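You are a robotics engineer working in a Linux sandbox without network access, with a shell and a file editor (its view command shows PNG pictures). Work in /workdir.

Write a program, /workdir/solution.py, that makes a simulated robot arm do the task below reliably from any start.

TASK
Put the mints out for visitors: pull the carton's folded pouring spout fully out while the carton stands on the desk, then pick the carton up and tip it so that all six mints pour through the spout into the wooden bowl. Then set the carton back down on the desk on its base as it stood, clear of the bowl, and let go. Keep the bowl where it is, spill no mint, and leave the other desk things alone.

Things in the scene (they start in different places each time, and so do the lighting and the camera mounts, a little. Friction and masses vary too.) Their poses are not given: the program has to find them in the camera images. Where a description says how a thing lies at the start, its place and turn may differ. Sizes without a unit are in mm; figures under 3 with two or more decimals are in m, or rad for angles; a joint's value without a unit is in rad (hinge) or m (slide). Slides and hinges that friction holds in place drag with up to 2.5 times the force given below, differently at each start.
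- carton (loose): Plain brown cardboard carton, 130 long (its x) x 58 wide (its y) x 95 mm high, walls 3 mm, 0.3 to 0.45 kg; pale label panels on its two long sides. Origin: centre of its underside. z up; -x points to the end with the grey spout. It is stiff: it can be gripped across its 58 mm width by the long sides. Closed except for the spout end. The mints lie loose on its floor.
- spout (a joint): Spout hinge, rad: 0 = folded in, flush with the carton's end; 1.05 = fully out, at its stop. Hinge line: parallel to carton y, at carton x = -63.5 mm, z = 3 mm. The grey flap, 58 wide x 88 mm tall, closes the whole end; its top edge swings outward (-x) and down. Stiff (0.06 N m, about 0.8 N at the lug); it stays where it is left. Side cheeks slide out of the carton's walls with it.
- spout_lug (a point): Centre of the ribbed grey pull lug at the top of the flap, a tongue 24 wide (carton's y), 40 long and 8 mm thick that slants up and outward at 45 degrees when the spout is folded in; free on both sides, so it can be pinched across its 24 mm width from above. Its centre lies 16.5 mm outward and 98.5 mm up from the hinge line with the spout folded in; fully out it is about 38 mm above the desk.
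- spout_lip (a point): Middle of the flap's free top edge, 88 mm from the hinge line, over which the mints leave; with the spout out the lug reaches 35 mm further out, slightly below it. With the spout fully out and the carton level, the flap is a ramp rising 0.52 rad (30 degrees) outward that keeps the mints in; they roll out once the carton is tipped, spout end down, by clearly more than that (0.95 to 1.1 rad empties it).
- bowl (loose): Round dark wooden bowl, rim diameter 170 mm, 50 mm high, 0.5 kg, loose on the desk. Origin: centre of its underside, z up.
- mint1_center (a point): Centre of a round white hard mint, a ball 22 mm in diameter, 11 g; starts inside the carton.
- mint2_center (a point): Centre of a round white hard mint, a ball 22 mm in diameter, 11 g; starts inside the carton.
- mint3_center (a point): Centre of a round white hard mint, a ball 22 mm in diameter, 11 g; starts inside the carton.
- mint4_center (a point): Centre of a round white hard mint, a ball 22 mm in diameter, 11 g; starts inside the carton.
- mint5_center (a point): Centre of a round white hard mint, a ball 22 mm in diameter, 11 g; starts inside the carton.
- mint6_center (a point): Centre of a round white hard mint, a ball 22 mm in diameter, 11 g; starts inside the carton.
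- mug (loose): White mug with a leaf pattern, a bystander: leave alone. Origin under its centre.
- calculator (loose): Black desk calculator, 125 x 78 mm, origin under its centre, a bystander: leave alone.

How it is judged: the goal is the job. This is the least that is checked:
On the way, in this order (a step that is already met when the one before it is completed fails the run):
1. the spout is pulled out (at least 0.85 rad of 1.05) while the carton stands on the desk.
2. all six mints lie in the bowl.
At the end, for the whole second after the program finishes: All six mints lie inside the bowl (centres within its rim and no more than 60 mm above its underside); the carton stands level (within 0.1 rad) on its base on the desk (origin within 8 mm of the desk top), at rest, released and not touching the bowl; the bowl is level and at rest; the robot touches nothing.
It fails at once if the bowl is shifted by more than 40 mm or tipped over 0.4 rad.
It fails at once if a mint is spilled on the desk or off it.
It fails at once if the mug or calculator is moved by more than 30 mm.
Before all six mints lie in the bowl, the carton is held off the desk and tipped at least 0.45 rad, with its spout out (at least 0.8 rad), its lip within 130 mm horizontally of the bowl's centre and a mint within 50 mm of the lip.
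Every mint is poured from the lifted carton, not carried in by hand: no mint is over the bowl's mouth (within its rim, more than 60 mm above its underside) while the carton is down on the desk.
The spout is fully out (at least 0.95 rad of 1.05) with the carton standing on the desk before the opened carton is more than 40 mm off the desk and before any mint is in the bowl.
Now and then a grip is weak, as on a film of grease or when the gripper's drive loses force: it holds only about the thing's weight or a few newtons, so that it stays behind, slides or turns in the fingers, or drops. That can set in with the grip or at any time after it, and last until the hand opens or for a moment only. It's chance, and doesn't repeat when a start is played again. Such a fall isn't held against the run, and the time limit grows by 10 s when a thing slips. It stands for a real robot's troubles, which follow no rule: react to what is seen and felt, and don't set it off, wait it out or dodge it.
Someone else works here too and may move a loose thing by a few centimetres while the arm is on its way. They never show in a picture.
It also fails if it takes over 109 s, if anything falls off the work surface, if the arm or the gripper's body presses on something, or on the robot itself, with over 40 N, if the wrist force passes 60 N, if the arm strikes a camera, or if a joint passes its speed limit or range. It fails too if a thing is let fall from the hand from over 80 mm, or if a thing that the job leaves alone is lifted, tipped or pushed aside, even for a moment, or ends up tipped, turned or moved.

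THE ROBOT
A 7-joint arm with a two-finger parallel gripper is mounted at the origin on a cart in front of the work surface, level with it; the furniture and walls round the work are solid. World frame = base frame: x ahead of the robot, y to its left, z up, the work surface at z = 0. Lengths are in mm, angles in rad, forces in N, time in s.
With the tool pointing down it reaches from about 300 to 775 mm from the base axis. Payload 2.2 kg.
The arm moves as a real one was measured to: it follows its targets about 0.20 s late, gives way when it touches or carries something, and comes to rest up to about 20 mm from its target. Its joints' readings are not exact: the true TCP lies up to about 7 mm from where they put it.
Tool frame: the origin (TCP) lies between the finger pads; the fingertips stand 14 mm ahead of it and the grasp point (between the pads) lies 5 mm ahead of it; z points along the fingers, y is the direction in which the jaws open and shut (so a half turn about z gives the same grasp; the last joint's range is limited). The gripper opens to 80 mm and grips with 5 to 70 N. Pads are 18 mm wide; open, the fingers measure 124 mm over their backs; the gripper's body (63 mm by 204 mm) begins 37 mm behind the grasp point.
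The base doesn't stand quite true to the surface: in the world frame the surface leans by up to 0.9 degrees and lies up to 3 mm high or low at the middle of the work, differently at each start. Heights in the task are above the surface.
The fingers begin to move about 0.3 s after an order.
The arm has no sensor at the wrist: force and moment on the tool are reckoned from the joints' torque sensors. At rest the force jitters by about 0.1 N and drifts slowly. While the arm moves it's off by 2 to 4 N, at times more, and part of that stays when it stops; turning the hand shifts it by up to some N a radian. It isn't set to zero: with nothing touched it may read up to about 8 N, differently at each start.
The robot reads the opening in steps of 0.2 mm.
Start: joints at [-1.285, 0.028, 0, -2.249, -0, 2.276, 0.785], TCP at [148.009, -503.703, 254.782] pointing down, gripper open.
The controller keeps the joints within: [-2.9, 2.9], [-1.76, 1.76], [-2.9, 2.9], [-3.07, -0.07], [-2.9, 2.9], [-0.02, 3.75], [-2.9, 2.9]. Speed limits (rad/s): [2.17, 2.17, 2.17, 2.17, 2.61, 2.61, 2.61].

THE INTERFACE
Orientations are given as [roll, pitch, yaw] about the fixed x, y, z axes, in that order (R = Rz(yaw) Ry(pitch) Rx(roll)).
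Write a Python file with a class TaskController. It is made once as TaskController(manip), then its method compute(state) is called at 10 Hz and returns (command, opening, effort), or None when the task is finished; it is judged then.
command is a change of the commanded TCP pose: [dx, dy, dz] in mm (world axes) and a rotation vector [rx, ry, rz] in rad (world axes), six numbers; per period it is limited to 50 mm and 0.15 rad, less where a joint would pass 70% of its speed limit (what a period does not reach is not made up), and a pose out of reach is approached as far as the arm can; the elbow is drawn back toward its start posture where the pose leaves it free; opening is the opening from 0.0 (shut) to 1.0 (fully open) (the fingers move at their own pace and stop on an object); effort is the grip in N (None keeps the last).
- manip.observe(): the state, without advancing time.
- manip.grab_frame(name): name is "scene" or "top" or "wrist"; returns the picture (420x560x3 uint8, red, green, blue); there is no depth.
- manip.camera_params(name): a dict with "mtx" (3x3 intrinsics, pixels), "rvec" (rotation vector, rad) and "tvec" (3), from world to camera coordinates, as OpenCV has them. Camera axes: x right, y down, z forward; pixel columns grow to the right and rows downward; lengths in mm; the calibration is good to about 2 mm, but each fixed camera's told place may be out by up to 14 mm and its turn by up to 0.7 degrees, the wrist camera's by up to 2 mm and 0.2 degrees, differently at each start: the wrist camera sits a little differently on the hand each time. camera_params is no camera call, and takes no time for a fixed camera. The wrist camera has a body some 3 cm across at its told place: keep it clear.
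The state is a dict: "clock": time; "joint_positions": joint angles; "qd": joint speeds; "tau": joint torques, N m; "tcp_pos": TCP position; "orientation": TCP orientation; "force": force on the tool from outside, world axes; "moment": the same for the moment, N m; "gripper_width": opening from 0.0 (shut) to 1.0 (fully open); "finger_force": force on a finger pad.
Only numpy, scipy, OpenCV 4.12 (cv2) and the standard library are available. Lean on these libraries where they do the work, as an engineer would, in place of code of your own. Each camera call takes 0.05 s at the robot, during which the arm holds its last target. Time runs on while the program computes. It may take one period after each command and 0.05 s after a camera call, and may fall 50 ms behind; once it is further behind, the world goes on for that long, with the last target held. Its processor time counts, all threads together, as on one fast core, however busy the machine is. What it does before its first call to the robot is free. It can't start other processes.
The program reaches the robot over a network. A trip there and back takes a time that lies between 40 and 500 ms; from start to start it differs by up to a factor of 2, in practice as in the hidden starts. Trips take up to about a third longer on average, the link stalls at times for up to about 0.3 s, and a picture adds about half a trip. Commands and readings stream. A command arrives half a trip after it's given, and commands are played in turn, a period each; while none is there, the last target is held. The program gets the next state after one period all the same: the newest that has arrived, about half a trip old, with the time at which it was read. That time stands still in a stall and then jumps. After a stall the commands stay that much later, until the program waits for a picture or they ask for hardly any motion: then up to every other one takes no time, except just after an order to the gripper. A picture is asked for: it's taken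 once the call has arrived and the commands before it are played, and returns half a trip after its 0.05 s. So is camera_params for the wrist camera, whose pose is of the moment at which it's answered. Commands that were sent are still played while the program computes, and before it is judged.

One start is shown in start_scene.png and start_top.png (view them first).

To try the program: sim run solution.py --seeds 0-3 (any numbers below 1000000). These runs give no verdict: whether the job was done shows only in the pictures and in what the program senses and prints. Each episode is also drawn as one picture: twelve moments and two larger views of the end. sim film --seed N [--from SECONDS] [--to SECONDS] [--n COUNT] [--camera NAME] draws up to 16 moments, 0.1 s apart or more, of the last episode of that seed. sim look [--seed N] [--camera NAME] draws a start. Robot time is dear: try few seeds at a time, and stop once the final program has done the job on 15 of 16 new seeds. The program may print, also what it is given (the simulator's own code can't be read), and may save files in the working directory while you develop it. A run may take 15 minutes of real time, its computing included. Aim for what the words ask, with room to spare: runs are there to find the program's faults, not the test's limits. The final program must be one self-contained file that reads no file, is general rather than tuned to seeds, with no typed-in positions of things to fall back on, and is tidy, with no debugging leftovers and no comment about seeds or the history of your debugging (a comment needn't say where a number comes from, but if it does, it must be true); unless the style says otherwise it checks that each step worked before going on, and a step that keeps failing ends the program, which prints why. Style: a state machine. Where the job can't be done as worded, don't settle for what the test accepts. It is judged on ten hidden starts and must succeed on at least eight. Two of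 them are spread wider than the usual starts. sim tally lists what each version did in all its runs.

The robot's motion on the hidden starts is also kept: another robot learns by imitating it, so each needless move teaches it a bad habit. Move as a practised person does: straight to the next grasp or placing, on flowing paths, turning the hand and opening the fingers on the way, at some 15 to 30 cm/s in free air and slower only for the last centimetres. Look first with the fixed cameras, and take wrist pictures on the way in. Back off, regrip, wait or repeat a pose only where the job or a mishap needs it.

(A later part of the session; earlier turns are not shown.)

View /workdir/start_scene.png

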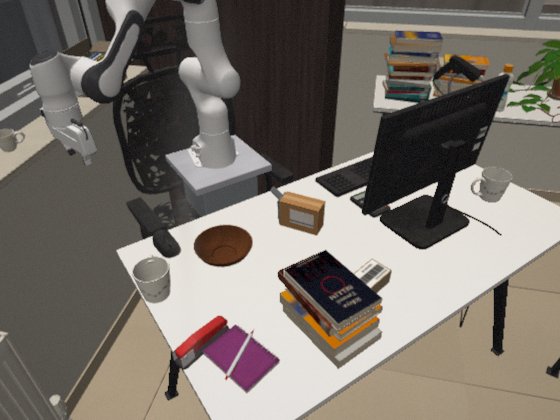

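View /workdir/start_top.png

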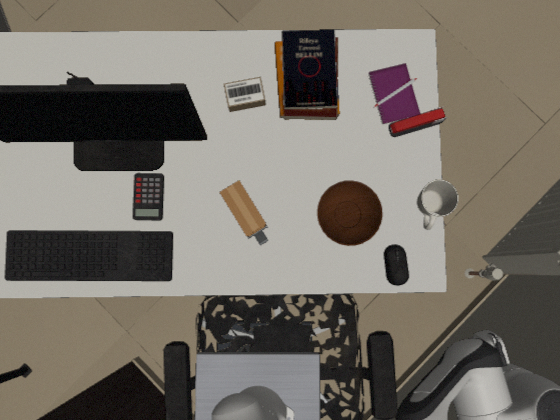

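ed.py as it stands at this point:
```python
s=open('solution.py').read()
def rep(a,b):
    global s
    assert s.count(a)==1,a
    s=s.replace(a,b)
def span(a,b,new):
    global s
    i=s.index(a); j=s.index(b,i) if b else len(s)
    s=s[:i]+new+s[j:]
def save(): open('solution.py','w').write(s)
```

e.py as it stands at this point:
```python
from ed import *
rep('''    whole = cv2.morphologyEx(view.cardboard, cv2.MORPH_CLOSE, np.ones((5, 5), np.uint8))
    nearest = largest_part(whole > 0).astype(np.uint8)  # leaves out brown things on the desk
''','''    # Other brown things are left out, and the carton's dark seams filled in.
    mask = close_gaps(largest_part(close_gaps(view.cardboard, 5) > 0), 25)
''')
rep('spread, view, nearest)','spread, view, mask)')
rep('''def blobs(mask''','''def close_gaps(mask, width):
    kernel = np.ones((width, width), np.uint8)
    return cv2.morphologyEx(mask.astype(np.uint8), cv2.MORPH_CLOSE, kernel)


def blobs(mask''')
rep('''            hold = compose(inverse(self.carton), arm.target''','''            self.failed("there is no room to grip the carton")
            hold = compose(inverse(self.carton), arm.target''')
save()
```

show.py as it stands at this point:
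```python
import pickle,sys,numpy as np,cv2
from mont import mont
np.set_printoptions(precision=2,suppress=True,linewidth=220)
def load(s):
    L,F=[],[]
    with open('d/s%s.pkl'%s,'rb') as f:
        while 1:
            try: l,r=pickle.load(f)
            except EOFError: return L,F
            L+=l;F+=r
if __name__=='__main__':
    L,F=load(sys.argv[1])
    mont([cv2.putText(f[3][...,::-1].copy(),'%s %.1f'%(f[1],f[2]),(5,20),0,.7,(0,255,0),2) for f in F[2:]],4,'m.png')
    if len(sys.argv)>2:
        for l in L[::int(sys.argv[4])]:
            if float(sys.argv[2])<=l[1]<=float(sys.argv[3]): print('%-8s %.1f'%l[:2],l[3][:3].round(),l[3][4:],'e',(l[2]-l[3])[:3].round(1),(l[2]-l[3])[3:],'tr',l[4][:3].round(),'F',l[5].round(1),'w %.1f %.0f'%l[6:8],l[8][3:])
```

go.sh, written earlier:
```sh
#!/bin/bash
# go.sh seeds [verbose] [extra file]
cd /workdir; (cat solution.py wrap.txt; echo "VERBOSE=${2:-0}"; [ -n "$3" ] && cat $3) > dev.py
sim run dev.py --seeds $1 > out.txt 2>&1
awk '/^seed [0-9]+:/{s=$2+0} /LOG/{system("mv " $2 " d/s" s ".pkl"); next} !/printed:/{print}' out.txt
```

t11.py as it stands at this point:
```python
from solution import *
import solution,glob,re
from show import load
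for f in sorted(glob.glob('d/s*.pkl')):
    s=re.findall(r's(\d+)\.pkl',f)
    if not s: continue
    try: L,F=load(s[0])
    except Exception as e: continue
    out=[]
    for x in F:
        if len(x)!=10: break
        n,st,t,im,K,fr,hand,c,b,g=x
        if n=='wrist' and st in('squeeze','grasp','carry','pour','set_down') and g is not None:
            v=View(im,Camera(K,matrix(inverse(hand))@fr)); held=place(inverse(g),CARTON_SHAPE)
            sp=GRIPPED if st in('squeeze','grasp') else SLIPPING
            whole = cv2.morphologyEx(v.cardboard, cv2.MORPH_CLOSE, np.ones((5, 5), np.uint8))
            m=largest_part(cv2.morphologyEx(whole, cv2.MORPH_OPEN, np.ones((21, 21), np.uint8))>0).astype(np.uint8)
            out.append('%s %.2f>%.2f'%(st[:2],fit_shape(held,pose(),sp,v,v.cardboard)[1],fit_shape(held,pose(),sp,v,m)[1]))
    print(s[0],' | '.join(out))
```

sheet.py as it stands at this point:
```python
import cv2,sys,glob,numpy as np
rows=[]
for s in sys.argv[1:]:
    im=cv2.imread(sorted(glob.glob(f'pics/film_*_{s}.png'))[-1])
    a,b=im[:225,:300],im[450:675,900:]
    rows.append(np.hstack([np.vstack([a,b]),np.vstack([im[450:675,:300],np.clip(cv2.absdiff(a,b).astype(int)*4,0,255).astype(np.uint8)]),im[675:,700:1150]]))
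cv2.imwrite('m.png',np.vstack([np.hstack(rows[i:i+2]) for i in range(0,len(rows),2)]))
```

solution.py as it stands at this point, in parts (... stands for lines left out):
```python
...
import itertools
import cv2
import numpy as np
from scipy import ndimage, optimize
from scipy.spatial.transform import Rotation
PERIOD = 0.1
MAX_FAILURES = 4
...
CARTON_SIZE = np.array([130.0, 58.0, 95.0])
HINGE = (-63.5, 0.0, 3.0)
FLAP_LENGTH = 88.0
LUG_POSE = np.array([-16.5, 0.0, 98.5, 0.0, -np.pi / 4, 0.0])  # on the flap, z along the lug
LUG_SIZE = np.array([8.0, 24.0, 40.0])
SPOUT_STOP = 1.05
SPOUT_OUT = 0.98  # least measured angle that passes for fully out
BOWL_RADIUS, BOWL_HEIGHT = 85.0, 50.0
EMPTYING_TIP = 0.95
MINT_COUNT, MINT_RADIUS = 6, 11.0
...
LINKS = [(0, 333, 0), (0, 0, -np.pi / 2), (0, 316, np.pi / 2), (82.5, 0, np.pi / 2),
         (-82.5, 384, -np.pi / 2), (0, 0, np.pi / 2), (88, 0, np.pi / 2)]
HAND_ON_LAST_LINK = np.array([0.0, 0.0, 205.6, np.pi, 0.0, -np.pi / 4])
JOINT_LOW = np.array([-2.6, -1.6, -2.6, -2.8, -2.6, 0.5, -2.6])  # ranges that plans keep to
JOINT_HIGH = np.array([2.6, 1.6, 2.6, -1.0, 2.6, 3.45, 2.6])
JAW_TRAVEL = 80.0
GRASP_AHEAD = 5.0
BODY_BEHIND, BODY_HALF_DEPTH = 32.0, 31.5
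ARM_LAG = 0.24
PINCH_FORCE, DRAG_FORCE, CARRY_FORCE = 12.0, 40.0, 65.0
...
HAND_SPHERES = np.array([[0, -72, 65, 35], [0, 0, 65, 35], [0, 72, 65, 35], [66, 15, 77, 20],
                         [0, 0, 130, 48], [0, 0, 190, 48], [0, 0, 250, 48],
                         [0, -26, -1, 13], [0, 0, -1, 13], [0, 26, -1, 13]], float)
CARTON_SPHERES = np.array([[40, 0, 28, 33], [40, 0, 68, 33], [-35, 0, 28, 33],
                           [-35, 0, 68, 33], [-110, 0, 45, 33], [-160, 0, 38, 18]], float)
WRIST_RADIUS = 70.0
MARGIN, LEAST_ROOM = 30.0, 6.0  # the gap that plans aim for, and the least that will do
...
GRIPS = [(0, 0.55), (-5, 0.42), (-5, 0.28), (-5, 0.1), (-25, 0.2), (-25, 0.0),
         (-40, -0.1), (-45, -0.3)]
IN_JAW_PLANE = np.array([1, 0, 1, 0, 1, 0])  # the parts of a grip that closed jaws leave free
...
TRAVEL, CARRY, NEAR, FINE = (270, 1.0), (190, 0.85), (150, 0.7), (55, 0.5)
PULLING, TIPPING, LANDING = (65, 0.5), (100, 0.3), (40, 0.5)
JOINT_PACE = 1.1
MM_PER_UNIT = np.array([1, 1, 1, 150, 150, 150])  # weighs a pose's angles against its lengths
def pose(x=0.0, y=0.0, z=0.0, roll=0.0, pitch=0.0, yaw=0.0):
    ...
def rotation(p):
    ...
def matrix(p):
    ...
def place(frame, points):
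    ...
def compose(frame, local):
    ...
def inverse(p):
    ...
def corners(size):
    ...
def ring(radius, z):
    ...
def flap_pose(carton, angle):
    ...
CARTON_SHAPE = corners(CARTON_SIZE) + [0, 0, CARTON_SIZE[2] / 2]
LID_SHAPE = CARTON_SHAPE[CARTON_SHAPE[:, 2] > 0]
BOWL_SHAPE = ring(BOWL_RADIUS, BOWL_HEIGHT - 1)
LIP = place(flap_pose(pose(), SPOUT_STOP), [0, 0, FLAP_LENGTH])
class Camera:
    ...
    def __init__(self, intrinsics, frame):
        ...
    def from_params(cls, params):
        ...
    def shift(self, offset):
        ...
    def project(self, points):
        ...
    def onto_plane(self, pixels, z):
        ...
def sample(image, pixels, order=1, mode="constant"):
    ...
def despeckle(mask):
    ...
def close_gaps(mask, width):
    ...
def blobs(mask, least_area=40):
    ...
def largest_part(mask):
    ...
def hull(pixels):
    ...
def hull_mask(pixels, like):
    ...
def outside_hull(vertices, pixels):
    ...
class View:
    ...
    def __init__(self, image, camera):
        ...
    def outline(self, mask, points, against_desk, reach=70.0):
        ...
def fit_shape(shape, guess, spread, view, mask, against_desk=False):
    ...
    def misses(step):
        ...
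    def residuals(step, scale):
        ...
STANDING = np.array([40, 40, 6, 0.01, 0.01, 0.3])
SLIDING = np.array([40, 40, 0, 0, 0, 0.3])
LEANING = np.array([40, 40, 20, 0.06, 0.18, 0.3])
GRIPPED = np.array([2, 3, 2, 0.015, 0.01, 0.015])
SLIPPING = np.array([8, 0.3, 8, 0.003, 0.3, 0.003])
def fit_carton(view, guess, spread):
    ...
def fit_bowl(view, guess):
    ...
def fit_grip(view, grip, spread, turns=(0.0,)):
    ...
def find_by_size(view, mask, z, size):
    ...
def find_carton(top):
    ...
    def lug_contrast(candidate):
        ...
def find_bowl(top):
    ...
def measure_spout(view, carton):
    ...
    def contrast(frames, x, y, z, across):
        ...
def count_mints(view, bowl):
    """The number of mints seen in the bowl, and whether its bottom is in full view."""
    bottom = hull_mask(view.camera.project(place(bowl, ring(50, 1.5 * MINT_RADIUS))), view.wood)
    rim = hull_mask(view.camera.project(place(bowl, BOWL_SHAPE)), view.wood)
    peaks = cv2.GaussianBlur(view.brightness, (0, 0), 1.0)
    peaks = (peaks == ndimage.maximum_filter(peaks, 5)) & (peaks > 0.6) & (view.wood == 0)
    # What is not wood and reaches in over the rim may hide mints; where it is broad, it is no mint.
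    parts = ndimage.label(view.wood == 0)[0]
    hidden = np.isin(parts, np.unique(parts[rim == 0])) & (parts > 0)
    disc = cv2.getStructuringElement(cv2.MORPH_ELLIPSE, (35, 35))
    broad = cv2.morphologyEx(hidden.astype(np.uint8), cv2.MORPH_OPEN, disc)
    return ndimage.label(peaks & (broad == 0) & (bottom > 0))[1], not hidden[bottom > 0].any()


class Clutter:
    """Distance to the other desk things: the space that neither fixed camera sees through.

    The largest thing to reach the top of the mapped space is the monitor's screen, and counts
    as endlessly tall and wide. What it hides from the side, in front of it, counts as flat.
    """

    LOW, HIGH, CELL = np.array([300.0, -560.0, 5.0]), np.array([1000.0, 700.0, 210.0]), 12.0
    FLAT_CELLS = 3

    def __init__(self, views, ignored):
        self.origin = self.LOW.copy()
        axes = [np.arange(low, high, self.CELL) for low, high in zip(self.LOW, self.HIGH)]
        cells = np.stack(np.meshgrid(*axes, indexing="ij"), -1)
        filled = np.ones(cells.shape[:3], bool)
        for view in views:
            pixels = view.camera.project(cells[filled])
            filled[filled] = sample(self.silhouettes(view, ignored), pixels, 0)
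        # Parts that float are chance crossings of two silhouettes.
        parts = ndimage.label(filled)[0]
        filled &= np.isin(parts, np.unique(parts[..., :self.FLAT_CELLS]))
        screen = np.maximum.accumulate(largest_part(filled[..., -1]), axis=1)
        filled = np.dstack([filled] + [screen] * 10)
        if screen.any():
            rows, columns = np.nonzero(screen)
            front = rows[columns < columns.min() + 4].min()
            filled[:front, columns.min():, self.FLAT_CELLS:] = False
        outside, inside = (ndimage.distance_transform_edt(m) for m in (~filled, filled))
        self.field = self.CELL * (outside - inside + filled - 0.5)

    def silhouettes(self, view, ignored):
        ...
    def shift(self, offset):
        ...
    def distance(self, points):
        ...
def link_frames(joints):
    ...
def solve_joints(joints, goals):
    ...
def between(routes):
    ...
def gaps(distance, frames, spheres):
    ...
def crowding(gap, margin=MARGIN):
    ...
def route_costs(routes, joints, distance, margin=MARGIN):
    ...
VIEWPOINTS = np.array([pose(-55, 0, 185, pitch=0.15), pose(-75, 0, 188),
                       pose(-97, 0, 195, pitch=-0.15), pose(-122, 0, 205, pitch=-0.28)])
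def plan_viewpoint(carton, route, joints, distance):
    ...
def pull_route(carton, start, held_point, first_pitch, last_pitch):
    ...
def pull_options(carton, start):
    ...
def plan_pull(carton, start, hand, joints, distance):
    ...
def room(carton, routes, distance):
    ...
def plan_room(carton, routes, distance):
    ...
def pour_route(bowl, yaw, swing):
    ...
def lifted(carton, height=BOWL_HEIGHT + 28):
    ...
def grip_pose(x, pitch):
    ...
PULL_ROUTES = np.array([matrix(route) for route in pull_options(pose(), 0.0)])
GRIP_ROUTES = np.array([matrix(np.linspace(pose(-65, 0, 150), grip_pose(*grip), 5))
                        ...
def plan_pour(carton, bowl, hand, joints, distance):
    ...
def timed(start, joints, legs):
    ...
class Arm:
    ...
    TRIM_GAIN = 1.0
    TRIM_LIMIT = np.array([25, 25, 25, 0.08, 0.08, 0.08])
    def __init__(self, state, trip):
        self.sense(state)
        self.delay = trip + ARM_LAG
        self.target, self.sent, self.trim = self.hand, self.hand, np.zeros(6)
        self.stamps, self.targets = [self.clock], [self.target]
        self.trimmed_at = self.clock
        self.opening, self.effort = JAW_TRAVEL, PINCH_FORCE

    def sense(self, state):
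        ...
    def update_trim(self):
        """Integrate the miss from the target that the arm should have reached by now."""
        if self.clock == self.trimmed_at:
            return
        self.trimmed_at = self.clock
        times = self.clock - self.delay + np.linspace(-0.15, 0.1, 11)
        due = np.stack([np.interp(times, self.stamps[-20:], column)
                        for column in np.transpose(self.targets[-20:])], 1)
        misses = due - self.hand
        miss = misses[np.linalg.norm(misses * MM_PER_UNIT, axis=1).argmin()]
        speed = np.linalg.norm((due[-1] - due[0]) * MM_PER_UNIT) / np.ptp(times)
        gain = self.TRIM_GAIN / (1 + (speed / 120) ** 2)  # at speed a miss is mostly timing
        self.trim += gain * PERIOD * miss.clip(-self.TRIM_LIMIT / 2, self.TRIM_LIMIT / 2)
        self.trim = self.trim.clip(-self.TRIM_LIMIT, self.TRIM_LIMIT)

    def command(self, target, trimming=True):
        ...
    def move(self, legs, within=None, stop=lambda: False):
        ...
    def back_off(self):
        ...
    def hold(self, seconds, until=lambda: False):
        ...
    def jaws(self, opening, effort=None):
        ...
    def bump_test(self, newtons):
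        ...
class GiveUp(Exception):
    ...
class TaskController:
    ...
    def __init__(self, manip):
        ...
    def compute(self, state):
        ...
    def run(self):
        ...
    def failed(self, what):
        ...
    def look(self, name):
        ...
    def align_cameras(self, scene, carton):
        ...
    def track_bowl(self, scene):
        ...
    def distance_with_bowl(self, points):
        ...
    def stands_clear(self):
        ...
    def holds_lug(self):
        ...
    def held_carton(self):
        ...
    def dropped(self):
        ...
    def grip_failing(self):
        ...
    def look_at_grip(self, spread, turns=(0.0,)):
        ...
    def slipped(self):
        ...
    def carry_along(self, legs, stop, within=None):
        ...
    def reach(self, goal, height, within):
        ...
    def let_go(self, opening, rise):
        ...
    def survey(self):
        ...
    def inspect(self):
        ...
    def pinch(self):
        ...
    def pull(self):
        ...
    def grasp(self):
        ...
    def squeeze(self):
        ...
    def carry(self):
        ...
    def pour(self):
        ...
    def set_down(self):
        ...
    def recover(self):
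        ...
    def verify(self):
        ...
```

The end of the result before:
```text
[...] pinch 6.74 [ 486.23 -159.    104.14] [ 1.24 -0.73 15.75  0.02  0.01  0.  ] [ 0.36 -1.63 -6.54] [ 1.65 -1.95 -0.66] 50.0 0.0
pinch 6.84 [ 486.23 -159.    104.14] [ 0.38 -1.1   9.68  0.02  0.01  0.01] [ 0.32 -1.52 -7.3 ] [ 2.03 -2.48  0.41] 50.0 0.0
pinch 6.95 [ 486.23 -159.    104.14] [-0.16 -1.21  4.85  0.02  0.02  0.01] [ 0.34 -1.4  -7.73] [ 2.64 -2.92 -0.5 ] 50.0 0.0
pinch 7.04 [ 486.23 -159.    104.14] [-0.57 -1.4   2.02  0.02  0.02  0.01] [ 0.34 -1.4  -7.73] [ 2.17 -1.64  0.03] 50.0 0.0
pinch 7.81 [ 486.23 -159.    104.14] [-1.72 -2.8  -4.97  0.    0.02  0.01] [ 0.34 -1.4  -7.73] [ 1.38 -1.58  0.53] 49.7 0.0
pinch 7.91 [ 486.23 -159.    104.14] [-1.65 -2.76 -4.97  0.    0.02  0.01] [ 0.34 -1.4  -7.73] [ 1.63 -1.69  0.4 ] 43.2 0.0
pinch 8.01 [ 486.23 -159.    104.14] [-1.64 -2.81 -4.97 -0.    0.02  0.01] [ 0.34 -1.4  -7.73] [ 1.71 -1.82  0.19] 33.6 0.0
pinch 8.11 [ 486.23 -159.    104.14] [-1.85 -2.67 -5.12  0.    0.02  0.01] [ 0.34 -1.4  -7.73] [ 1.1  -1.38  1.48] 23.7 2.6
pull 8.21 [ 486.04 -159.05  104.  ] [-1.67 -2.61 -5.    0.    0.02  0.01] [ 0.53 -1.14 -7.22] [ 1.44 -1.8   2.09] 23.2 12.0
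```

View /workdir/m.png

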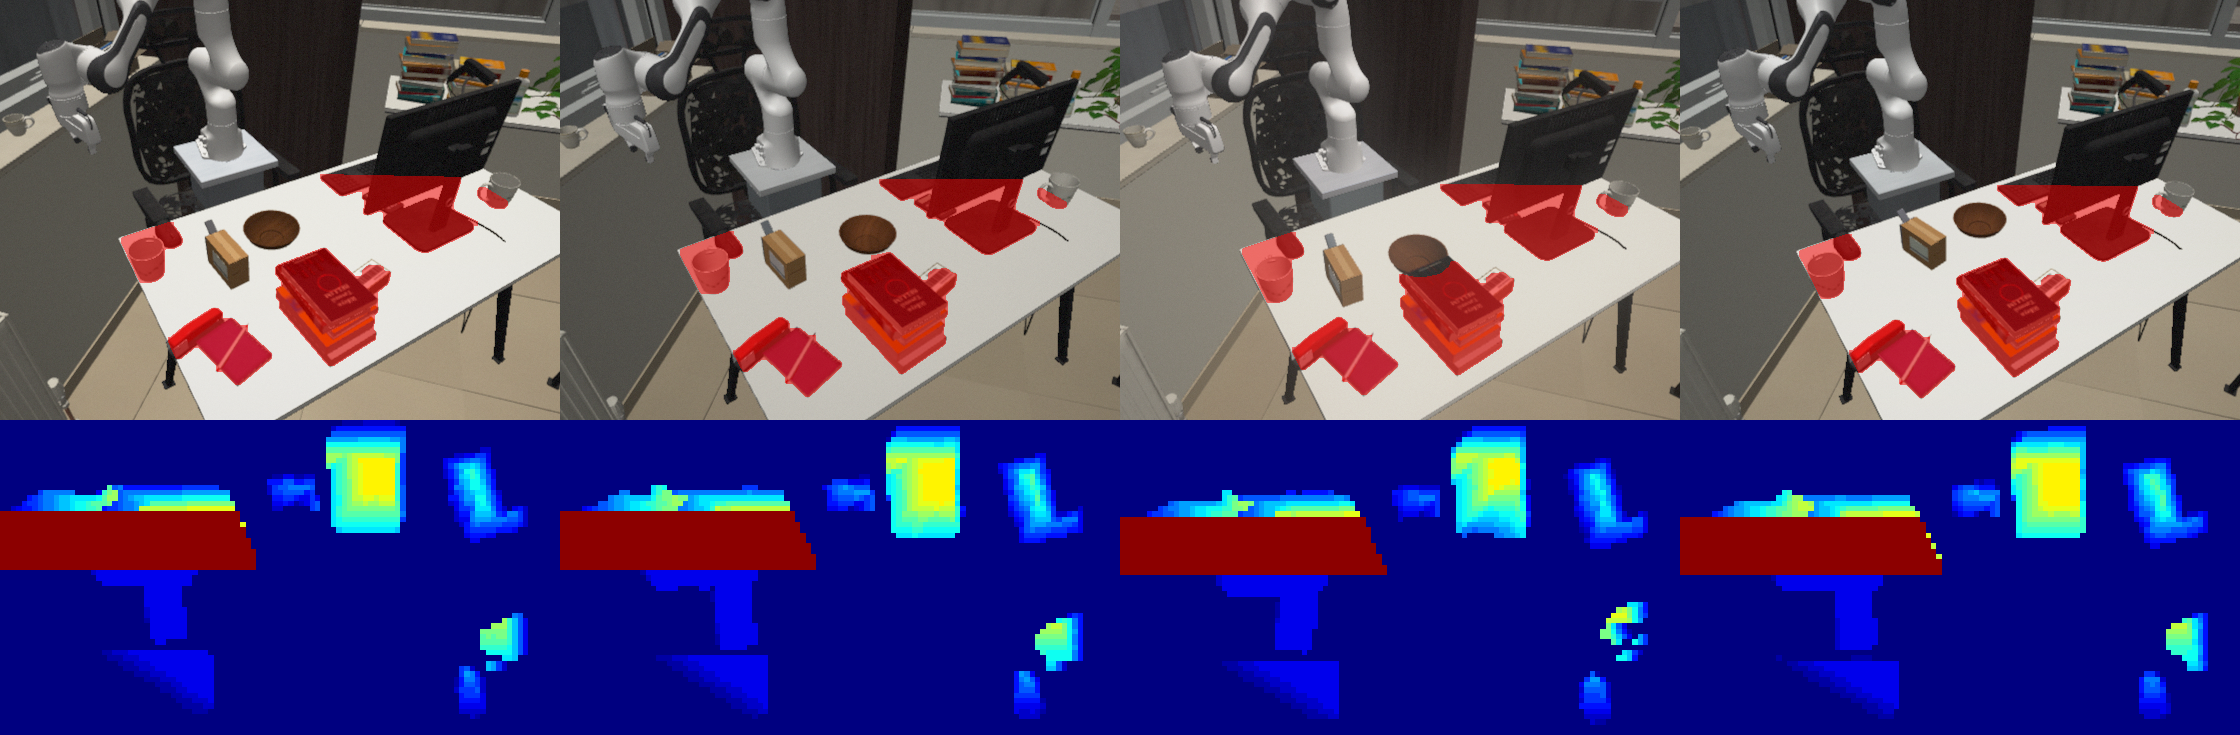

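```bash
cd /workdir && cp solution.py v_500.py && cat > e.py <<'EOF'
from ed import *
rep('''        # Parts that float are chance crossings of two silhouettes.
        parts = ndimage.label(filled)[0]
        filled &= np.isin(parts, np.unique(parts[..., :self.FLAT_CELLS]))
''','''        # Parts that float, and slim peaks on low parts, are chance crossings of two silhouettes.
        parts, count = ndimage.label(filled)
        areas = np.array([np.bincount(layer.ravel(), minlength=count + 1) for layer in parts.T])
        standing, tall = areas[:self.FLAT_CELLS].any(0), areas[self.LOW_CELLS:].any(0)
        solid = standing & (tall | (areas > 0.5 * areas.max(0)))
        filled &= solid[np.arange(len(solid)), parts]
''')
rep("    FLAT_CELLS = 3\n","    FLAT_CELLS, LOW_CELLS = 3, 12\n")
rep('''        self.trimmed_at = self.clock
        self.opening''','''        self.last_clock, self.last_hand = self.clock, self.hand
        self.opening''')
span('''        if self.clock == self.trimmed_at:''','''        gain = self.TRIM_GAIN''','''@@''') if False else None
rep('''        if self.clock == self.trimmed_at:
            return
        self.trimmed_at = self.clock
        times = self.clock - self.delay + np.linspace(-0.15, 0.1, 11)
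''','''        if self.clock == self.last_clock:
            return
        step = np.linalg.norm((self.hand - self.last_hand) * MM_PER_UNIT)
        under_way = step / (self.clock - self.last_clock) > 20
        self.last_clock, self.last_hand = self.clock, self.hand
        late = 0.55 if under_way else 0.15  # a moving arm may be behind after a stall of the link
        times = self.clock - self.delay + np.arange(-late, 0.11, 0.025)
''')
save()
EOF
python3 e.py; cat > t17.py <<'EOF'
from solution import *
import v_500,glob,re
from show import load
lay=pickle=__import__('pickle').load(open('d/lay.pkl','rb'))
for f in sorted(glob.glob('d/s*.pkl')):
    s=re.findall(r's(\d+)\.pkl',f)
    try: L,F=load(s[0])
    except: continue
    top,sc=[View(f[3],Camera(f[4],f[5].copy())) for f in F[:2]]
    c,b=find_carton(top),find_bowl(top); sc.camera.shift((b-fit_bowl(sc,b)[0])[:3])
    lug = place(compose(flap_pose(c, 0.1), LUG_POSE), corners(LUG_SIZE + 10)); ig=[place(c,CARTON_SHAPE),lug,place(b,BOWL_SHAPE)]
    o=[]
    for C in (v_500.Clutter,Clutter):
        cl=C([top,sc],ig); h=((cl.field<0)*np.arange(1,cl.field.shape[2]+1)).max(2)*12-1
        o.append('mouse %3d mug %3d box %3d stap %3d kb %2d pull %3d grip %3d'%(h[2:10,14:23].max(),h[15:25,4:14].max(),h[41:49,46:54].max(),h[35:41,6:18].max(),h[5:15,58:75].max(),room(c,PULL_ROUTES,cl.distance),room(c,GRIP_ROUTES,cl.distance)))
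    print('%3s'%s[0],' | '.join(o))
EOF
python3 t17.py
```

```text
  0 mouse  83 mug 203 box  95 stap  95 kb 35 pull  64 grip  57 | mouse  47 mug 203 box  59 stap  59 kb 35 pull  64 grip  57
  1 mouse  83 mug 191 box  95 stap 107 kb 35 pull  29 grip  80 | mouse  47 mug 191 box  47 stap  59 kb 35 pull  34 grip  80
100 mouse  95 mug 203 box  71 stap 107 kb 35 pull  30 grip  51 | mouse  47 mug 203 box  47 stap  59 kb 35 pull  30 grip  51
101 mouse  83 mug 191 box  95 stap 107 kb 35 pull  69 grip  49 | mouse  35 mug 191 box  59 stap 107 kb 23 pull  69 grip  72
102 mouse  71 mug 191 box  95 stap  83 kb 35 pull  42 grip  35 | mouse  47 mug 191 box  59 stap  59 kb 35 pull  42 grip  35
103 mouse  83 mug 203 box  95 stap 119 kb 35 pull  19 grip  81 | mouse  47 mug 203 box  59 stap 119 kb 35 pull  32 grip  81
104 mouse  95 mug 203 box  95 stap 131 kb 35 pull  56 grip  63 | mouse  47 mug 203 box  47 stap  59 kb 35 pull  56 grip  75
 14 mouse  71 mug 191 box 107 stap 107 kb 35 pull  45 grip  59 | mouse  35 mug 191 box  59 stap  59 kb 35 pull  45 grip  72
  2 mouse  59 mug 191 box  95 stap  83 kb 35 pull  42 grip 102 | mouse  35 mug 191 box  59 stap  59 kb 35 pull  48 grip 102
 21 mouse  71 mug 203 box  95 stap  83 kb 35 pull 169 grip 177 | mouse  47 mug 203 box  59 stap  59 kb 35 pull 169 grip 183
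211 mouse  95 mug 191 box  95 stap 119 kb 35 pull -24 grip  12 | mouse  47 mug 191 box  59 stap 119 kb 35 pull -24 grip  12
 28 mouse  83 mug 215 box  83 stap 107 kb 35 pull  -1 grip -46 | mouse  47 mug 215 box  47 stap  59 kb 35 pull  -1 grip -46
  3 mouse  83 mug 191 box 107 stap 119 kb 35 pull  32 grip 105 | mouse  47 mug 191 box  71 stap 119 kb 35 pull  37 grip 105
301 mouse  83 mug 203 box  83 stap 107 kb 35 pull -16 grip  -4 | mouse  47 mug 203 box  47 stap  59 kb 35 pull  -2 grip  -4
302 mouse  71 mug 191 box 107 stap  95 kb 35 pull -26 grip  51 | mouse  47 mug 191 box  59 stap  71 kb 35 pull -26 grip  51
 35 mouse  83 mug 191 box  95 stap 107 kb 35 pull -29 grip  18 | mouse  47 mug 191 box  47 stap  59 kb 35 pull -26 grip  18
 37 mouse  83 mug 203 box  95 stap 107 kb 35 pull  45 grip 100 | mouse  59 mug 203 box  59 stap 107 kb 35 pull  45 grip 100
  4 mouse  83 mug 191 box  83 stap 107 kb 35 pull  58 grip  63 | mouse  47 mug 191 box  47 stap  59 kb 35 pull  58 grip  63
400 mouse  71 mug 191 box  95 stap  83 kb 35 pull  -7 grip  21 | mouse  35 mug 191 box  59 stap  59 kb 35 pull  -6 grip  21
402 mouse  95 mug 179 box  83 stap 131 kb 35 pull 153 grip 109 | mouse  35 mug 179 box  47 stap 131 kb 35 pull 153 grip 109
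  5 mouse  83 mug 191 box  95 stap  95 kb 35 pull  13 grip  42 | mouse  35 mug 191 box  59 stap  47 kb 35 pull  15 grip  42
500 mouse  71 mug 179 box  83 stap  95 kb 35 pull  -8 grip  34 | mouse  47 mug 179 box  47 stap  59 kb 35 pull   7 grip  34
502 mouse  71 mug 215 box  95 stap  95 kb 35 pull  66 grip 135 | mouse  35 mug 215 box  59 stap  95 kb 35 pull  78 grip 135
503 mouse  83 mug 191 box  83 stap 119 kb 35 pull -19 grip -16 | mouse  35 mug 191 box  47 stap  59 kb 35 pull -10 grip -16
504 mouse  83 mug 191 box  95 stap 107 kb 35 pull  -4 grip  17 | mouse  47 mug 191 box  59 stap 107 kb 35 pull  11 grip  17
505 mouse  83 mug 191 box  95 stap  95 kb 35 pull -27 grip   1 | mouse  47 mug 191 box  47 stap  59 kb 35 pull -27 grip   1
  6 mouse  83 mug 203 box  83 stap  95 kb 35 pull  56 grip  83 | mouse  47 mug 203 box  47 stap  59 kb 35 pull  56 grip  83
 61 mouse  71 mug 191 box  95 stap  95 kb 35 pull  52 grip  93 | mouse  35 mug 191 box  47 stap  59 kb 35 pull  61 grip  93
 63 mouse  95 mug 203 box  83 stap 119 kb 35 pull  57 grip  10 | mouse  47 mug 203 box  47 stap  59 kb 35 pull  57 grip  10
 82 mouse  83 mug 167 box  95 stap 119 kb 35 pull -30 grip  27 | mouse  35 mug 167 box  59 stap  59 kb 35 pull -30 grip  27
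```

```bash
cd /workdir && awk 'length>100' solution.py; python3 -m pyflakes solution.py; ./go.sh 500,502,504 0 | grep -v drawn; python3 - <<'EOF'
from show import load
import numpy as np
np.set_printoptions(precision=1,suppress=True,linewidth=200)
for s in (500,502,504):
    L,F=load(s)
    print(s,[(a[0],(a[2]-a[3])[:3]) for a,b in zip(L,L[1:]) if a[0]!=b[0] and a[0]!='inspect'])
    P=[l for l in L if l[0]=='pull']; print('  pull force',max(np.linalg.norm(l[5]-P[0][5]) for l in P))
EOF
sim film --seed 504 --from 8 --to 11 --n 4 --camera scene
```

```text
seed 500: ran (34.97 s, 0.3 s of it while the program computed)
  peaks (forces smoothed over 0.04 s; joint_speed as a share of its limit): {'wrist_N': 5.37, 'joint_speed': 0.49}
      4.2 inspect  w 79.9 carton [ 603.03 -269.5     2.19   -0.02   -0.01    0.1 ] spout 0.085
      8.3 pinch    w 23.7 pitch -0.50 -0.4999999999999998
     11.7 pull     w 34.8 
     14.6 inspect  w 44.0 carton [ 604.41 -272.73    1.53   -0.02   -0.01    0.11] spout 1.025
     16.4 grasp    w 79.9 
     17.7 squeeze  w 57.0 grip [-1.75  1.05 84.41  0.    0.42  0.  ] heading [-0.8  0. ] bowl [548.07 -99.77   2.19]
     20.8 carry    w 57.0 
     25.1 pour     w 57.0 
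     30.9 set_down w 68.6 
     33.1 inspect  w 79.9 carton [ 608.81 -272.09    0.84   -0.02   -0.01    0.11] spout 1.030
    Done: all the mints are in the bowl and the carton is back.
     33.5 verify   w 79.9 
seed 502: ran (37.88 s, 0.38 s of it while the program computed)
  peaks (forces smoothed over 0.04 s; joint_speed as a share of its limit): {'wrist_N': 9.36, 'joint_speed': 0.41}
      5.0 inspect  w 79.9 carton [ 575.42 -123.89   -2.94   -0.01   -0.      0.38] spout 0.125
      8.2 pinch    w 23.9 pitch 0.25 0.0
     12.3 pull     w 36.0 
     14.7 inspect  w 44.0 carton [ 575.39 -125.39   -4.04   -0.     -0.      0.39] spout 1.040
     16.7 grasp    w 79.9 
     18.1 squeeze  w 57.0 grip [ 3.    0.01 88.13 -0.    0.55 -0.  ] heading [-1.4  0. ] bowl [603.4   60.62  -2.94]
     22.5 carry    w 57.0 
     27.0 pour     w 57.0 
     33.6 set_down w 69.3 
     35.8 inspect  w 79.9 carton [ 580.17 -124.61   -4.2    -0.     -0.      0.4 ] spout 1.040
    Done: all the mints are in the bowl and the carton is back.
     36.4 verify   w 79.9 
seed 504: ran (34.35 s, 0.32 s of it while the program computed)
  peaks (forces smoothed over 0.04 s; joint_speed as a share of its limit): {'wrist_N': 7.42, 'joint_speed': 0.45}
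      4.2 inspect  w 79.9 carton [ 562.15 -267.14    3.02   -0.01   -0.01    0.09] spout 0.075
      7.4 pinch    w 23.7 pitch -0.25 -0.24999999999999978
     10.9 pull     w 33.6 
     13.7 inspect  w 44.0 carton [ 561.85 -268.67    2.78   -0.01   -0.01    0.09] spout 1.055
     15.5 grasp    w 79.9 
     16.8 squeeze  w 57.0 grip [-2.79 -0.84 84.9  -0.    0.42  0.  ] heading [-1.2  0. ] bowl [591.28  -6.59   3.02]
     20.4 carry    w 57.0 
     24.8 pour     w 57.0 
     30.4 set_down w 66.9 
     32.4 inspect  w 79.9 carton [ 565.15 -264.84    1.48   -0.01   -0.01    0.09] spout 1.055
    Done: all the mints are in the bowl and the carton is back.
     32.9 verify   w 79.9 
3 run
500 [('pinch', array([-2.3,  0.4,  0.6])), ('pull', array([-0.5,  0.5,  2.9])), ('grasp', array([-2.1,  1.4,  8.4])), ('squeeze', array([ 1.4, -1.8,  1.4])), ('carry', array([ -0.9, -14. , -11.9])), ('pour', array([-2.6, -0.7, -0.8])), ('set_down', array([2.9, 0.2, 5.1]))]
  pull force 5.524321674257506
502 [('pinch', array([ 1.6, -1.6,  2. ])), ('pull', array([0.3, 1.7, 2.3])), ('grasp', array([-2.1,  0.9, 11.1])), ('squeeze', array([ 2.1, -3.3,  0.7])), ('carry', array([ 1. , -8.9, -9.9])), ('pour', array([-0.6,  1. , -2.4])), ('set_down', array([ 3.6, -1.5,  5.5]))]
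  pull force 6.548586570156441
504 [('pinch', array([-2.4, -0.6,  2.3])), ('pull', array([-1.1,  0.7,  2.1])), ('grasp', array([-2.2,  1.3,  7.9])), ('squeeze', array([ 0.3, -2.9,  1.6])), ('carry', array([ -6.5, -21.7, -11.6])), ('pour', array([ 0.3,  1. , -2.2])), ('set_down', array([2.6, 0.9, 4.9]))]
  pull force 6.275983858653068
picture: /workdir/pics/part_9_504.png
```

```bash
cd /workdir && md5sum solution.py; for r in 600-603 604-607; do sim run solution.py --seeds $r | grep -v -e drawn -e printed; done; sed -i "s|sorted(glob.glob(f'pics/film_\*_{s}.png'))|sorted(glob.glob(f'pics/film_*_{s}.png'),key=__import__('os').path.getmtime)|" sheet.py; python3 sheet.py 600 601 602 603 604 605 606 607
```

View /workdir/m.png

```text
30a3156b1ef1aba750d69fa4d0e252cc  solution.py
seed 600: ran (31.36 s, 0.31 s of it while the program computed)
  peaks (forces smoothed over 0.04 s; joint_speed as a share of its limit): {'wrist_N': 9.97, 'joint_speed': 0.36}
    Done: all the mints are in the bowl and the carton is back.
seed 601: ran (41.24 s, 0.4 s of it while the program computed)
  peaks (forces smoothed over 0.04 s; joint_speed as a share of its limit): {'wrist_N': 9.36, 'joint_speed': 0.46}
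    11.4 s: there is no room to grip the carton.
    Done: all the mints are in the bowl and the carton is back.
seed 602: stopped at 23.82 s: the arm or the gripper's body pressed on something with over 40 N (arm wrist2 on monitor_c_c0) (23.82 s, 0.3 s of it while the program computed)
  peaks (forces smoothed over 0.04 s; joint_speed as a share of its limit): {'wrist_N': 11.48, 'joint_speed': 0.37}
seed 603: ran (33.46 s, 0.39 s of it while the program computed)
  peaks (forces smoothed over 0.04 s; joint_speed as a share of its limit): {'wrist_N': 11.18, 'joint_speed': 0.46}
    Done: all the mints are in the bowl and the carton is back.
4 run
seed 604: ran (35.18 s, 0.24 s of it while the program computed)
  peaks (forces smoothed over 0.04 s; joint_speed as a share of its limit): {'wrist_N': 10.18, 'joint_speed': 0.37}
    Done: all the mints are in the bowl and the carton is back.
seed 605: ran (38.12 s, 0.33 s of it while the program computed)
  peaks (forces smoothed over 0.04 s; joint_speed as a share of its limit): {'wrist_N': 9.83, 'joint_speed': 0.45}
    Done: all the mints are in the bowl and the carton is back.
seed 606: ran (36.03 s, 0.31 s of it while the program computed)
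  peaks (forces smoothed over 0.04 s; joint_speed as a share of its limit): {'wrist_N': 8.15, 'joint_speed': 0.4}
    18.2 s: the fingers have no firm hold of the carton.
    Done: all the mints are in the bowl and the carton is back.
seed 607: ran (39.25 s, 0.34 s of it while the program computed)
  peaks (forces smoothed over 0.04 s; joint_speed as a share of its limit): {'wrist_N': 11.65, 'joint_speed': 0.43}
    Done: all the mints are in the bowl and the carton is back.
4 run
```

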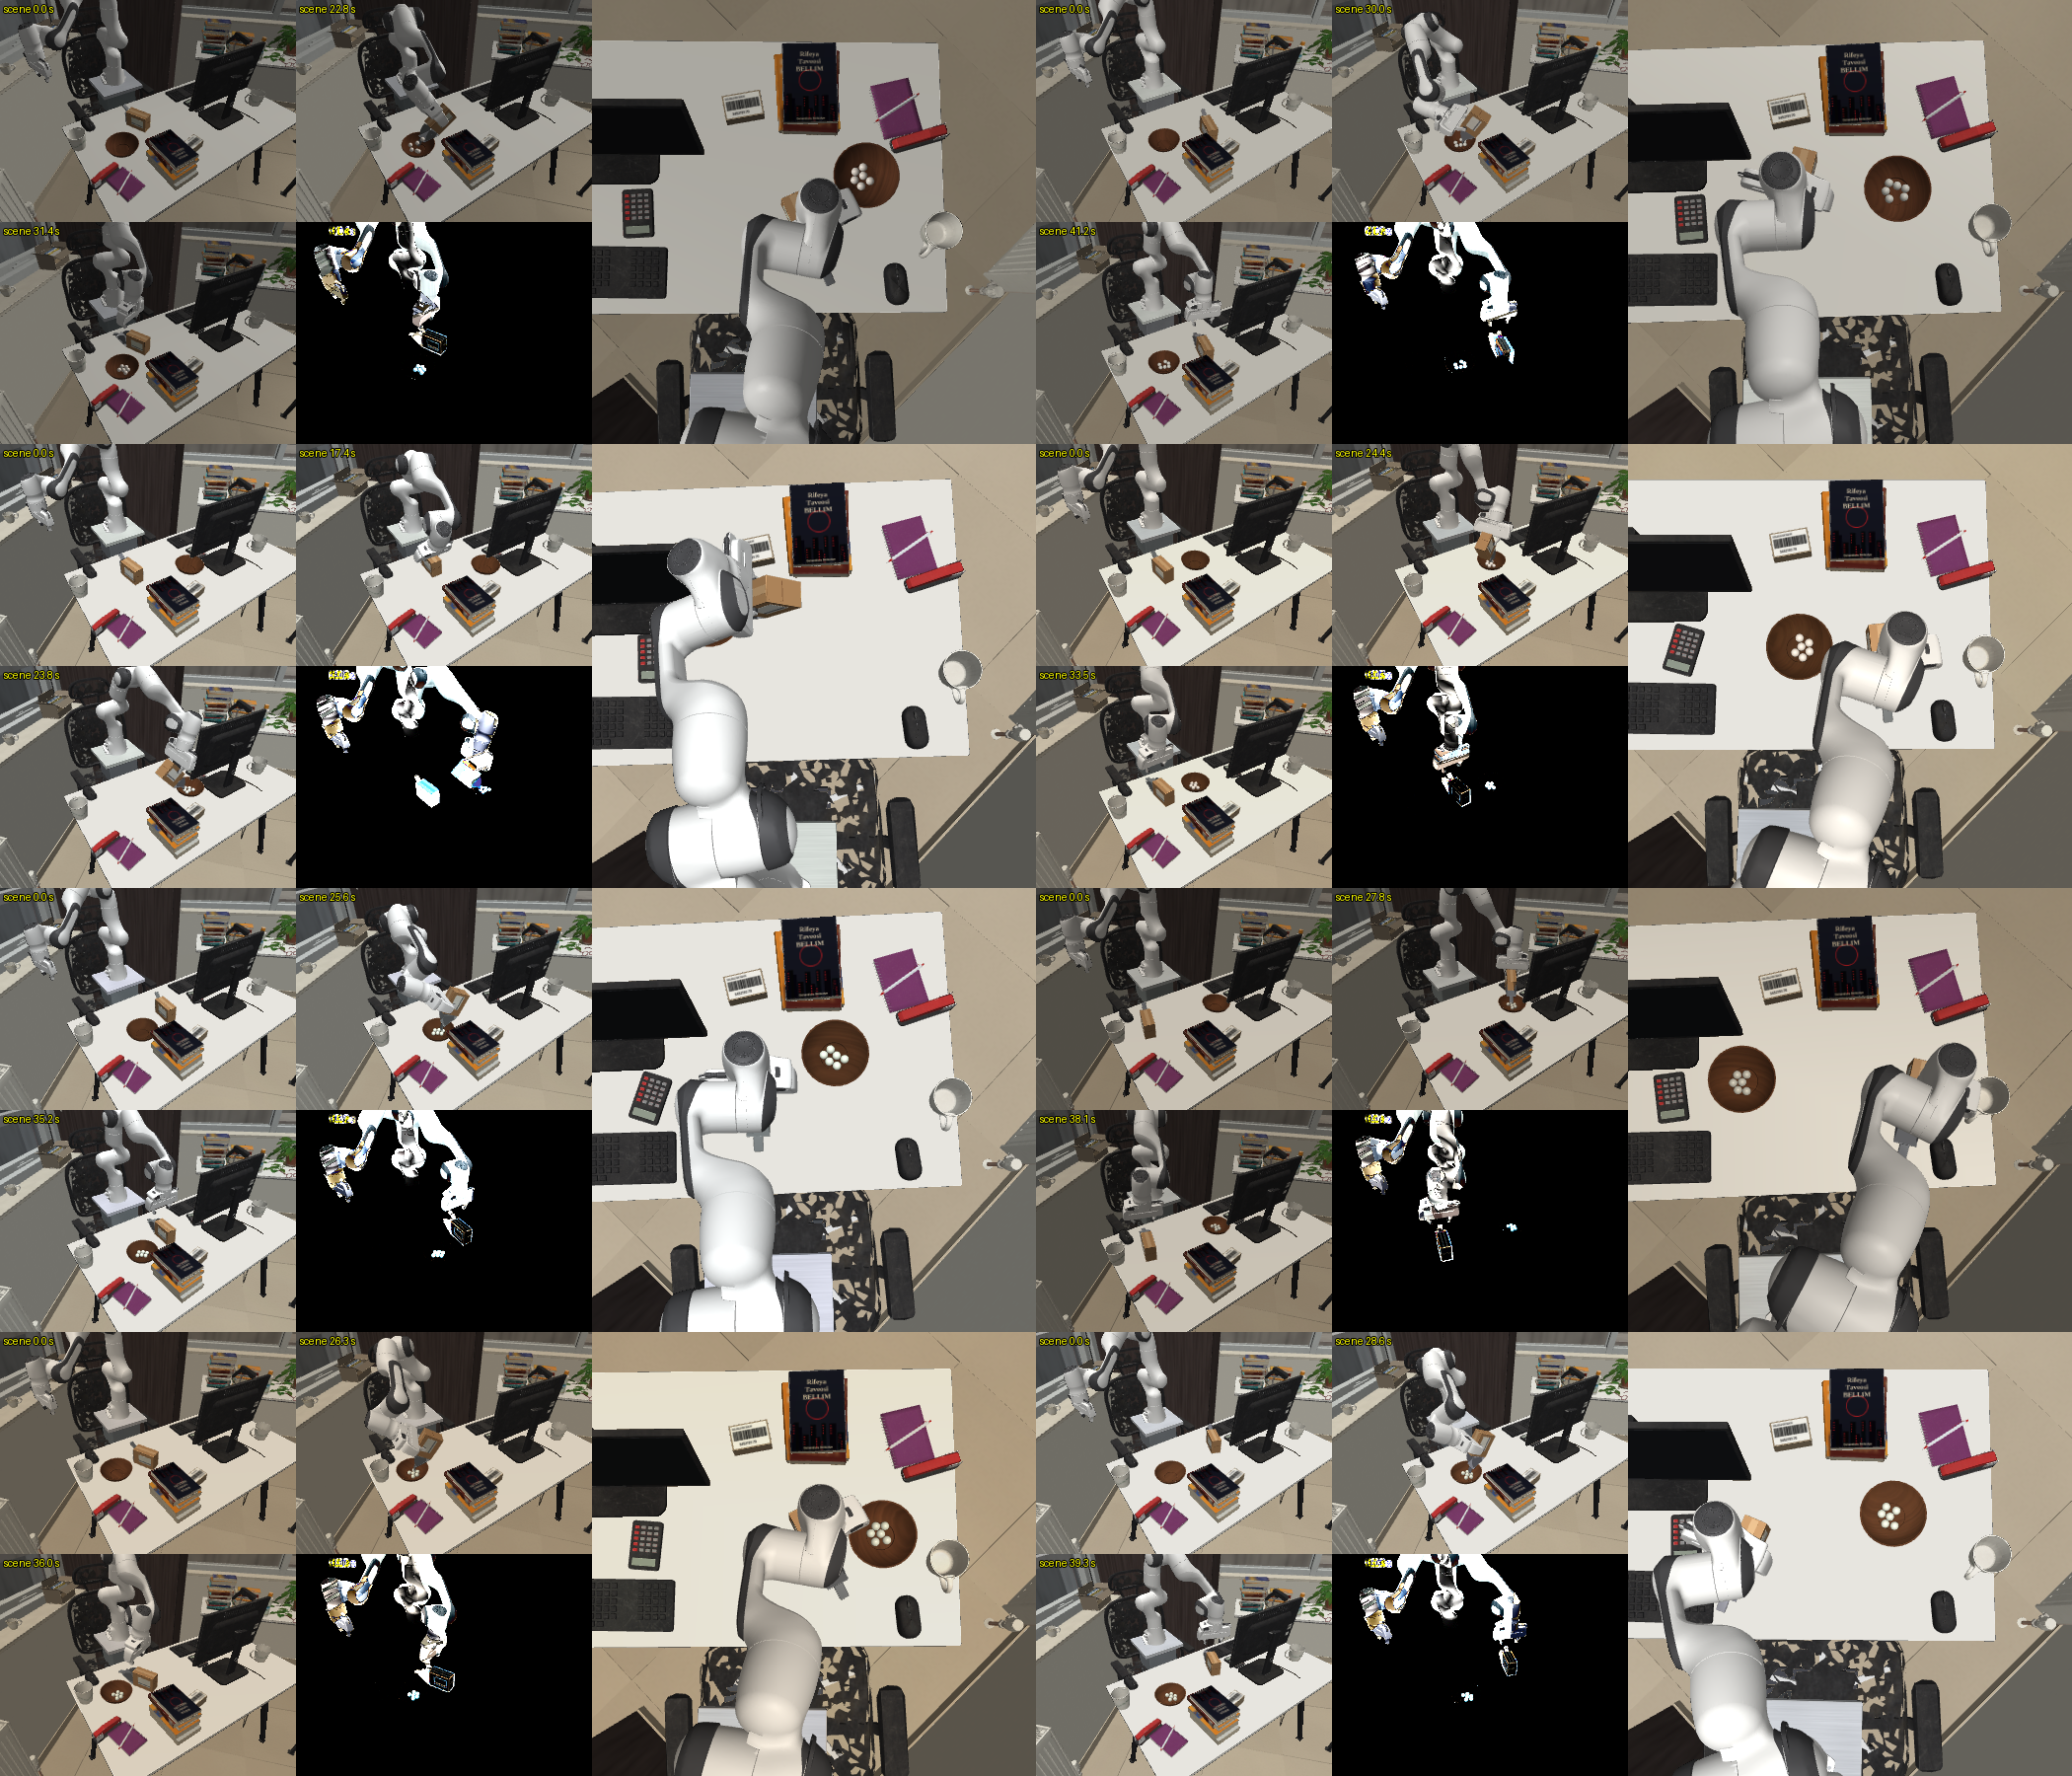

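```bash
cd /workdir && echo 'def INJECT(s,r): return None' > inj3.txt; ./go.sh 602 0 inj3.txt | head -1; cat > t18.py <<'EOF'
from solution import *
import solution,glob,re
from show import load
lp=solution.largest_part
def spy(m):
    if m.shape==(59,105):
        l,n=ndimage.label(m); print(sorted([(int((l==i).sum()),tuple((np.array(ndimage.center_of_mass(l==i))*12+[300,-560]).astype(int).tolist())) for i in range(1,n+1)])[::-1][:3])
    return lp(m)
solution.largest_part=spy
for f in sorted(glob.glob('d/s*.pkl')):
    s=re.findall(r's(\d+)\.pkl',f)
    try: L,F=load(s[0])
    except: continue
    top,sc=[View(f[3],Camera(f[4],f[5].copy())) for f in F[:2]]
    c,b=find_carton(top),find_bowl(top); sc.camera.shift((b-fit_bowl(sc,b)[0])[:3])
    lug = place(compose(flap_pose(c, 0.1), LUG_POSE), corners(LUG_SIZE + 10)); ig=[place(c,CARTON_SHAPE),lug,place(b,BOWL_SHAPE)]
    print(s[0],b[:2].round(),end=' '); cl=Clutter([top,sc],ig)
    if s[0]=='602':
        h=((cl.field<0)*np.arange(1,cl.field.shape[2]+1)).max(2); R=[]
        for f,v in zip(F,(top,sc)):
            o=f[3].copy(); m=cl.silhouettes(v,ig)>0; o[m]=o[m]*.5+[127,0,0]; R.append(o[...,::-1])
        cv2.imwrite('m.png',np.hstack(R+[cv2.resize(cv2.applyColorMap((h[::-1,::-1]*9).astype('u1'),cv2.COLORMAP_JET),(747,420),interpolation=0)]))
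EOF
python3 t18.py; ls d | head -80; ls
```

View /workdir/m.png

```text
seed 602: ran (2.38 s, 0.12 s of it while the program computed)
0 [ 545. -257.] [(135, (745, 209)), (35, (882, -157))]
1 [638.  66.] [(123, (728, 228)), (42, (874, -137))]
100 [ 569. -249.] [(152, (730, 205)), (38, (865, -173))]
101 [572.  37.] [(163, (728, 229)), (50, (863, -152))]
102 [ 617. -230.] [(133, (747, 227)), (36, (880, -150))]
103 [523. 125.] [(139, (730, 243)), (54, (859, -128))]
104 [547. 124.] [(149, (719, 229)), (48, (858, -146)), (1, (900, -68))]
14 [585.  94.] [(126, (732, 232)), (41, (864, -134))]
2 [620.  63.] [(145, (750, 221)), (39, (871, -156))]
21 [ 652. -272.] [(143, (753, 238)), (39, (882, -143))]
211 [548.  49.] [(159, (728, 221)), (47, (858, -158))]
28 [ 479. -204.] [(144, (730, 238)), (26, (862, -146)), (2, (564, -398))]
3 [501.  25.] [(152, (729, 218)), (55, (858, -164))]
301 [635. -87.] [(128, (732, 201)), (26, (886, -170))]
302 [600. -30.] [(142, (742, 216)), (38, (867, -159))]
35 [515.  40.] [(134, (733, 216)), (43, (865, -157))]
37 [610. 101.] [(145, (741, 229)), (47, (870, -146))]
4 [ 544. -260.] [(142, (727, 226)), (45, (866, -145)), (2, (780, 382))]
400 [541.   9.] [(141, (743, 222)), (35, (870, -158))]
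402 [ 558. -219.] [(144, (719, 233)), (43, (865, -134))]
5 [580. -10.] [(163, (737, 222)), (40, (865, -156))]
500 [555. -98.] [(140, (743, 222)), (43, (876, -157))]
502 [605.  68.] [(153, (740, 228)), (41, (875, -146)), (1, (576, -404))]
503 [656.  33.] [(154, (716, 226)), (39, (863, -160))]
504 [592.  -2.] [(142, (741, 227)), (46, (865, -158))]
505 [645.   7.] [(127, (742, 232)), (29, (889, -147))]
6 [ 585. -138.] [(141, (732, 224)), (42, (874, -157))]
602 [663. 142.] [(129, (739, 238)), (42, (864, -158))]
61 [648. 106.] [(150, (744, 225)), (39, (869, -163))]
63 [ 604. -301.] [(146, (719, 208)), (53, (864, -170)), (1, (912, -92))]
82 [530.  24.] [(142, (720, 217)), (46, (859, -158)), (2, (912, -86))]
lay.pkl
p_1799187776056450714.pkl
p_1799187776148540348.pkl
p_1799187776219748058.pkl
p_1799187776236445910.pkl
p_1799187781138766698.pkl
p_1799187781199773599.pkl
p_1799187781581079208.pkl
p_1799187781859321859.pkl
q_1799188355791309931.pkl
q_1799188357542044621.pkl
s0.pkl
s1.pkl
s100.pkl
s101.pkl
s102.pkl
s103.pkl
s104.pkl
s14.pkl
s2.pkl
s21.pkl
s211.pkl
s28.pkl
s3.pkl
s301.pkl
s302.pkl
s35.pkl
s37.pkl
s4.pkl
s400.pkl
s402.pkl
s5.pkl
s500.pkl
s502.pkl
s503.pkl
s504.pkl
s505.pkl
s6.pkl
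s602.pkl
s61.pkl
s63.pkl
s82.pkl
top0.png
top1.png
top10.png
top11.png
top12.png
top13.png
top14.png
top15.png
top16.png
top17.png
top18.png
top19.png
top2.png
top20.png
top21.png
top22.png
top23.png
top24.png
top25.png
top26.png
top27.png
top28.png
top29.png
top3.png
top30.png
top31.png
top32.png
top33.png
top34.png
top35.png
top36.png
top37.png
top38.png
top39.png
top4.png
top40.png
top41.png
top42.png
a1.py
a2.py
a3.py
a4.py
d
dev.py
e.py
ed.py
ends.py
g_scene.png
g_top.png
go.sh
inj.txt
inj2.txt
inj3.txt
lay.py
m.png
m0.png
m2.png
mont.py
out.txt
pics
probe.py
probe2.py
sheet.py
show.py
solution.py
start_scene.png
start_top.png
t1.py
t10.py
t11.py
t12.py
t13.py
t14.py
t15.py
t16.py
t17.py
t18.py
t2.py
t3.py
t4.py
t5.py
t6.py
t7.py
t8.py
t9.py
v_500.py
wrap.txt
```

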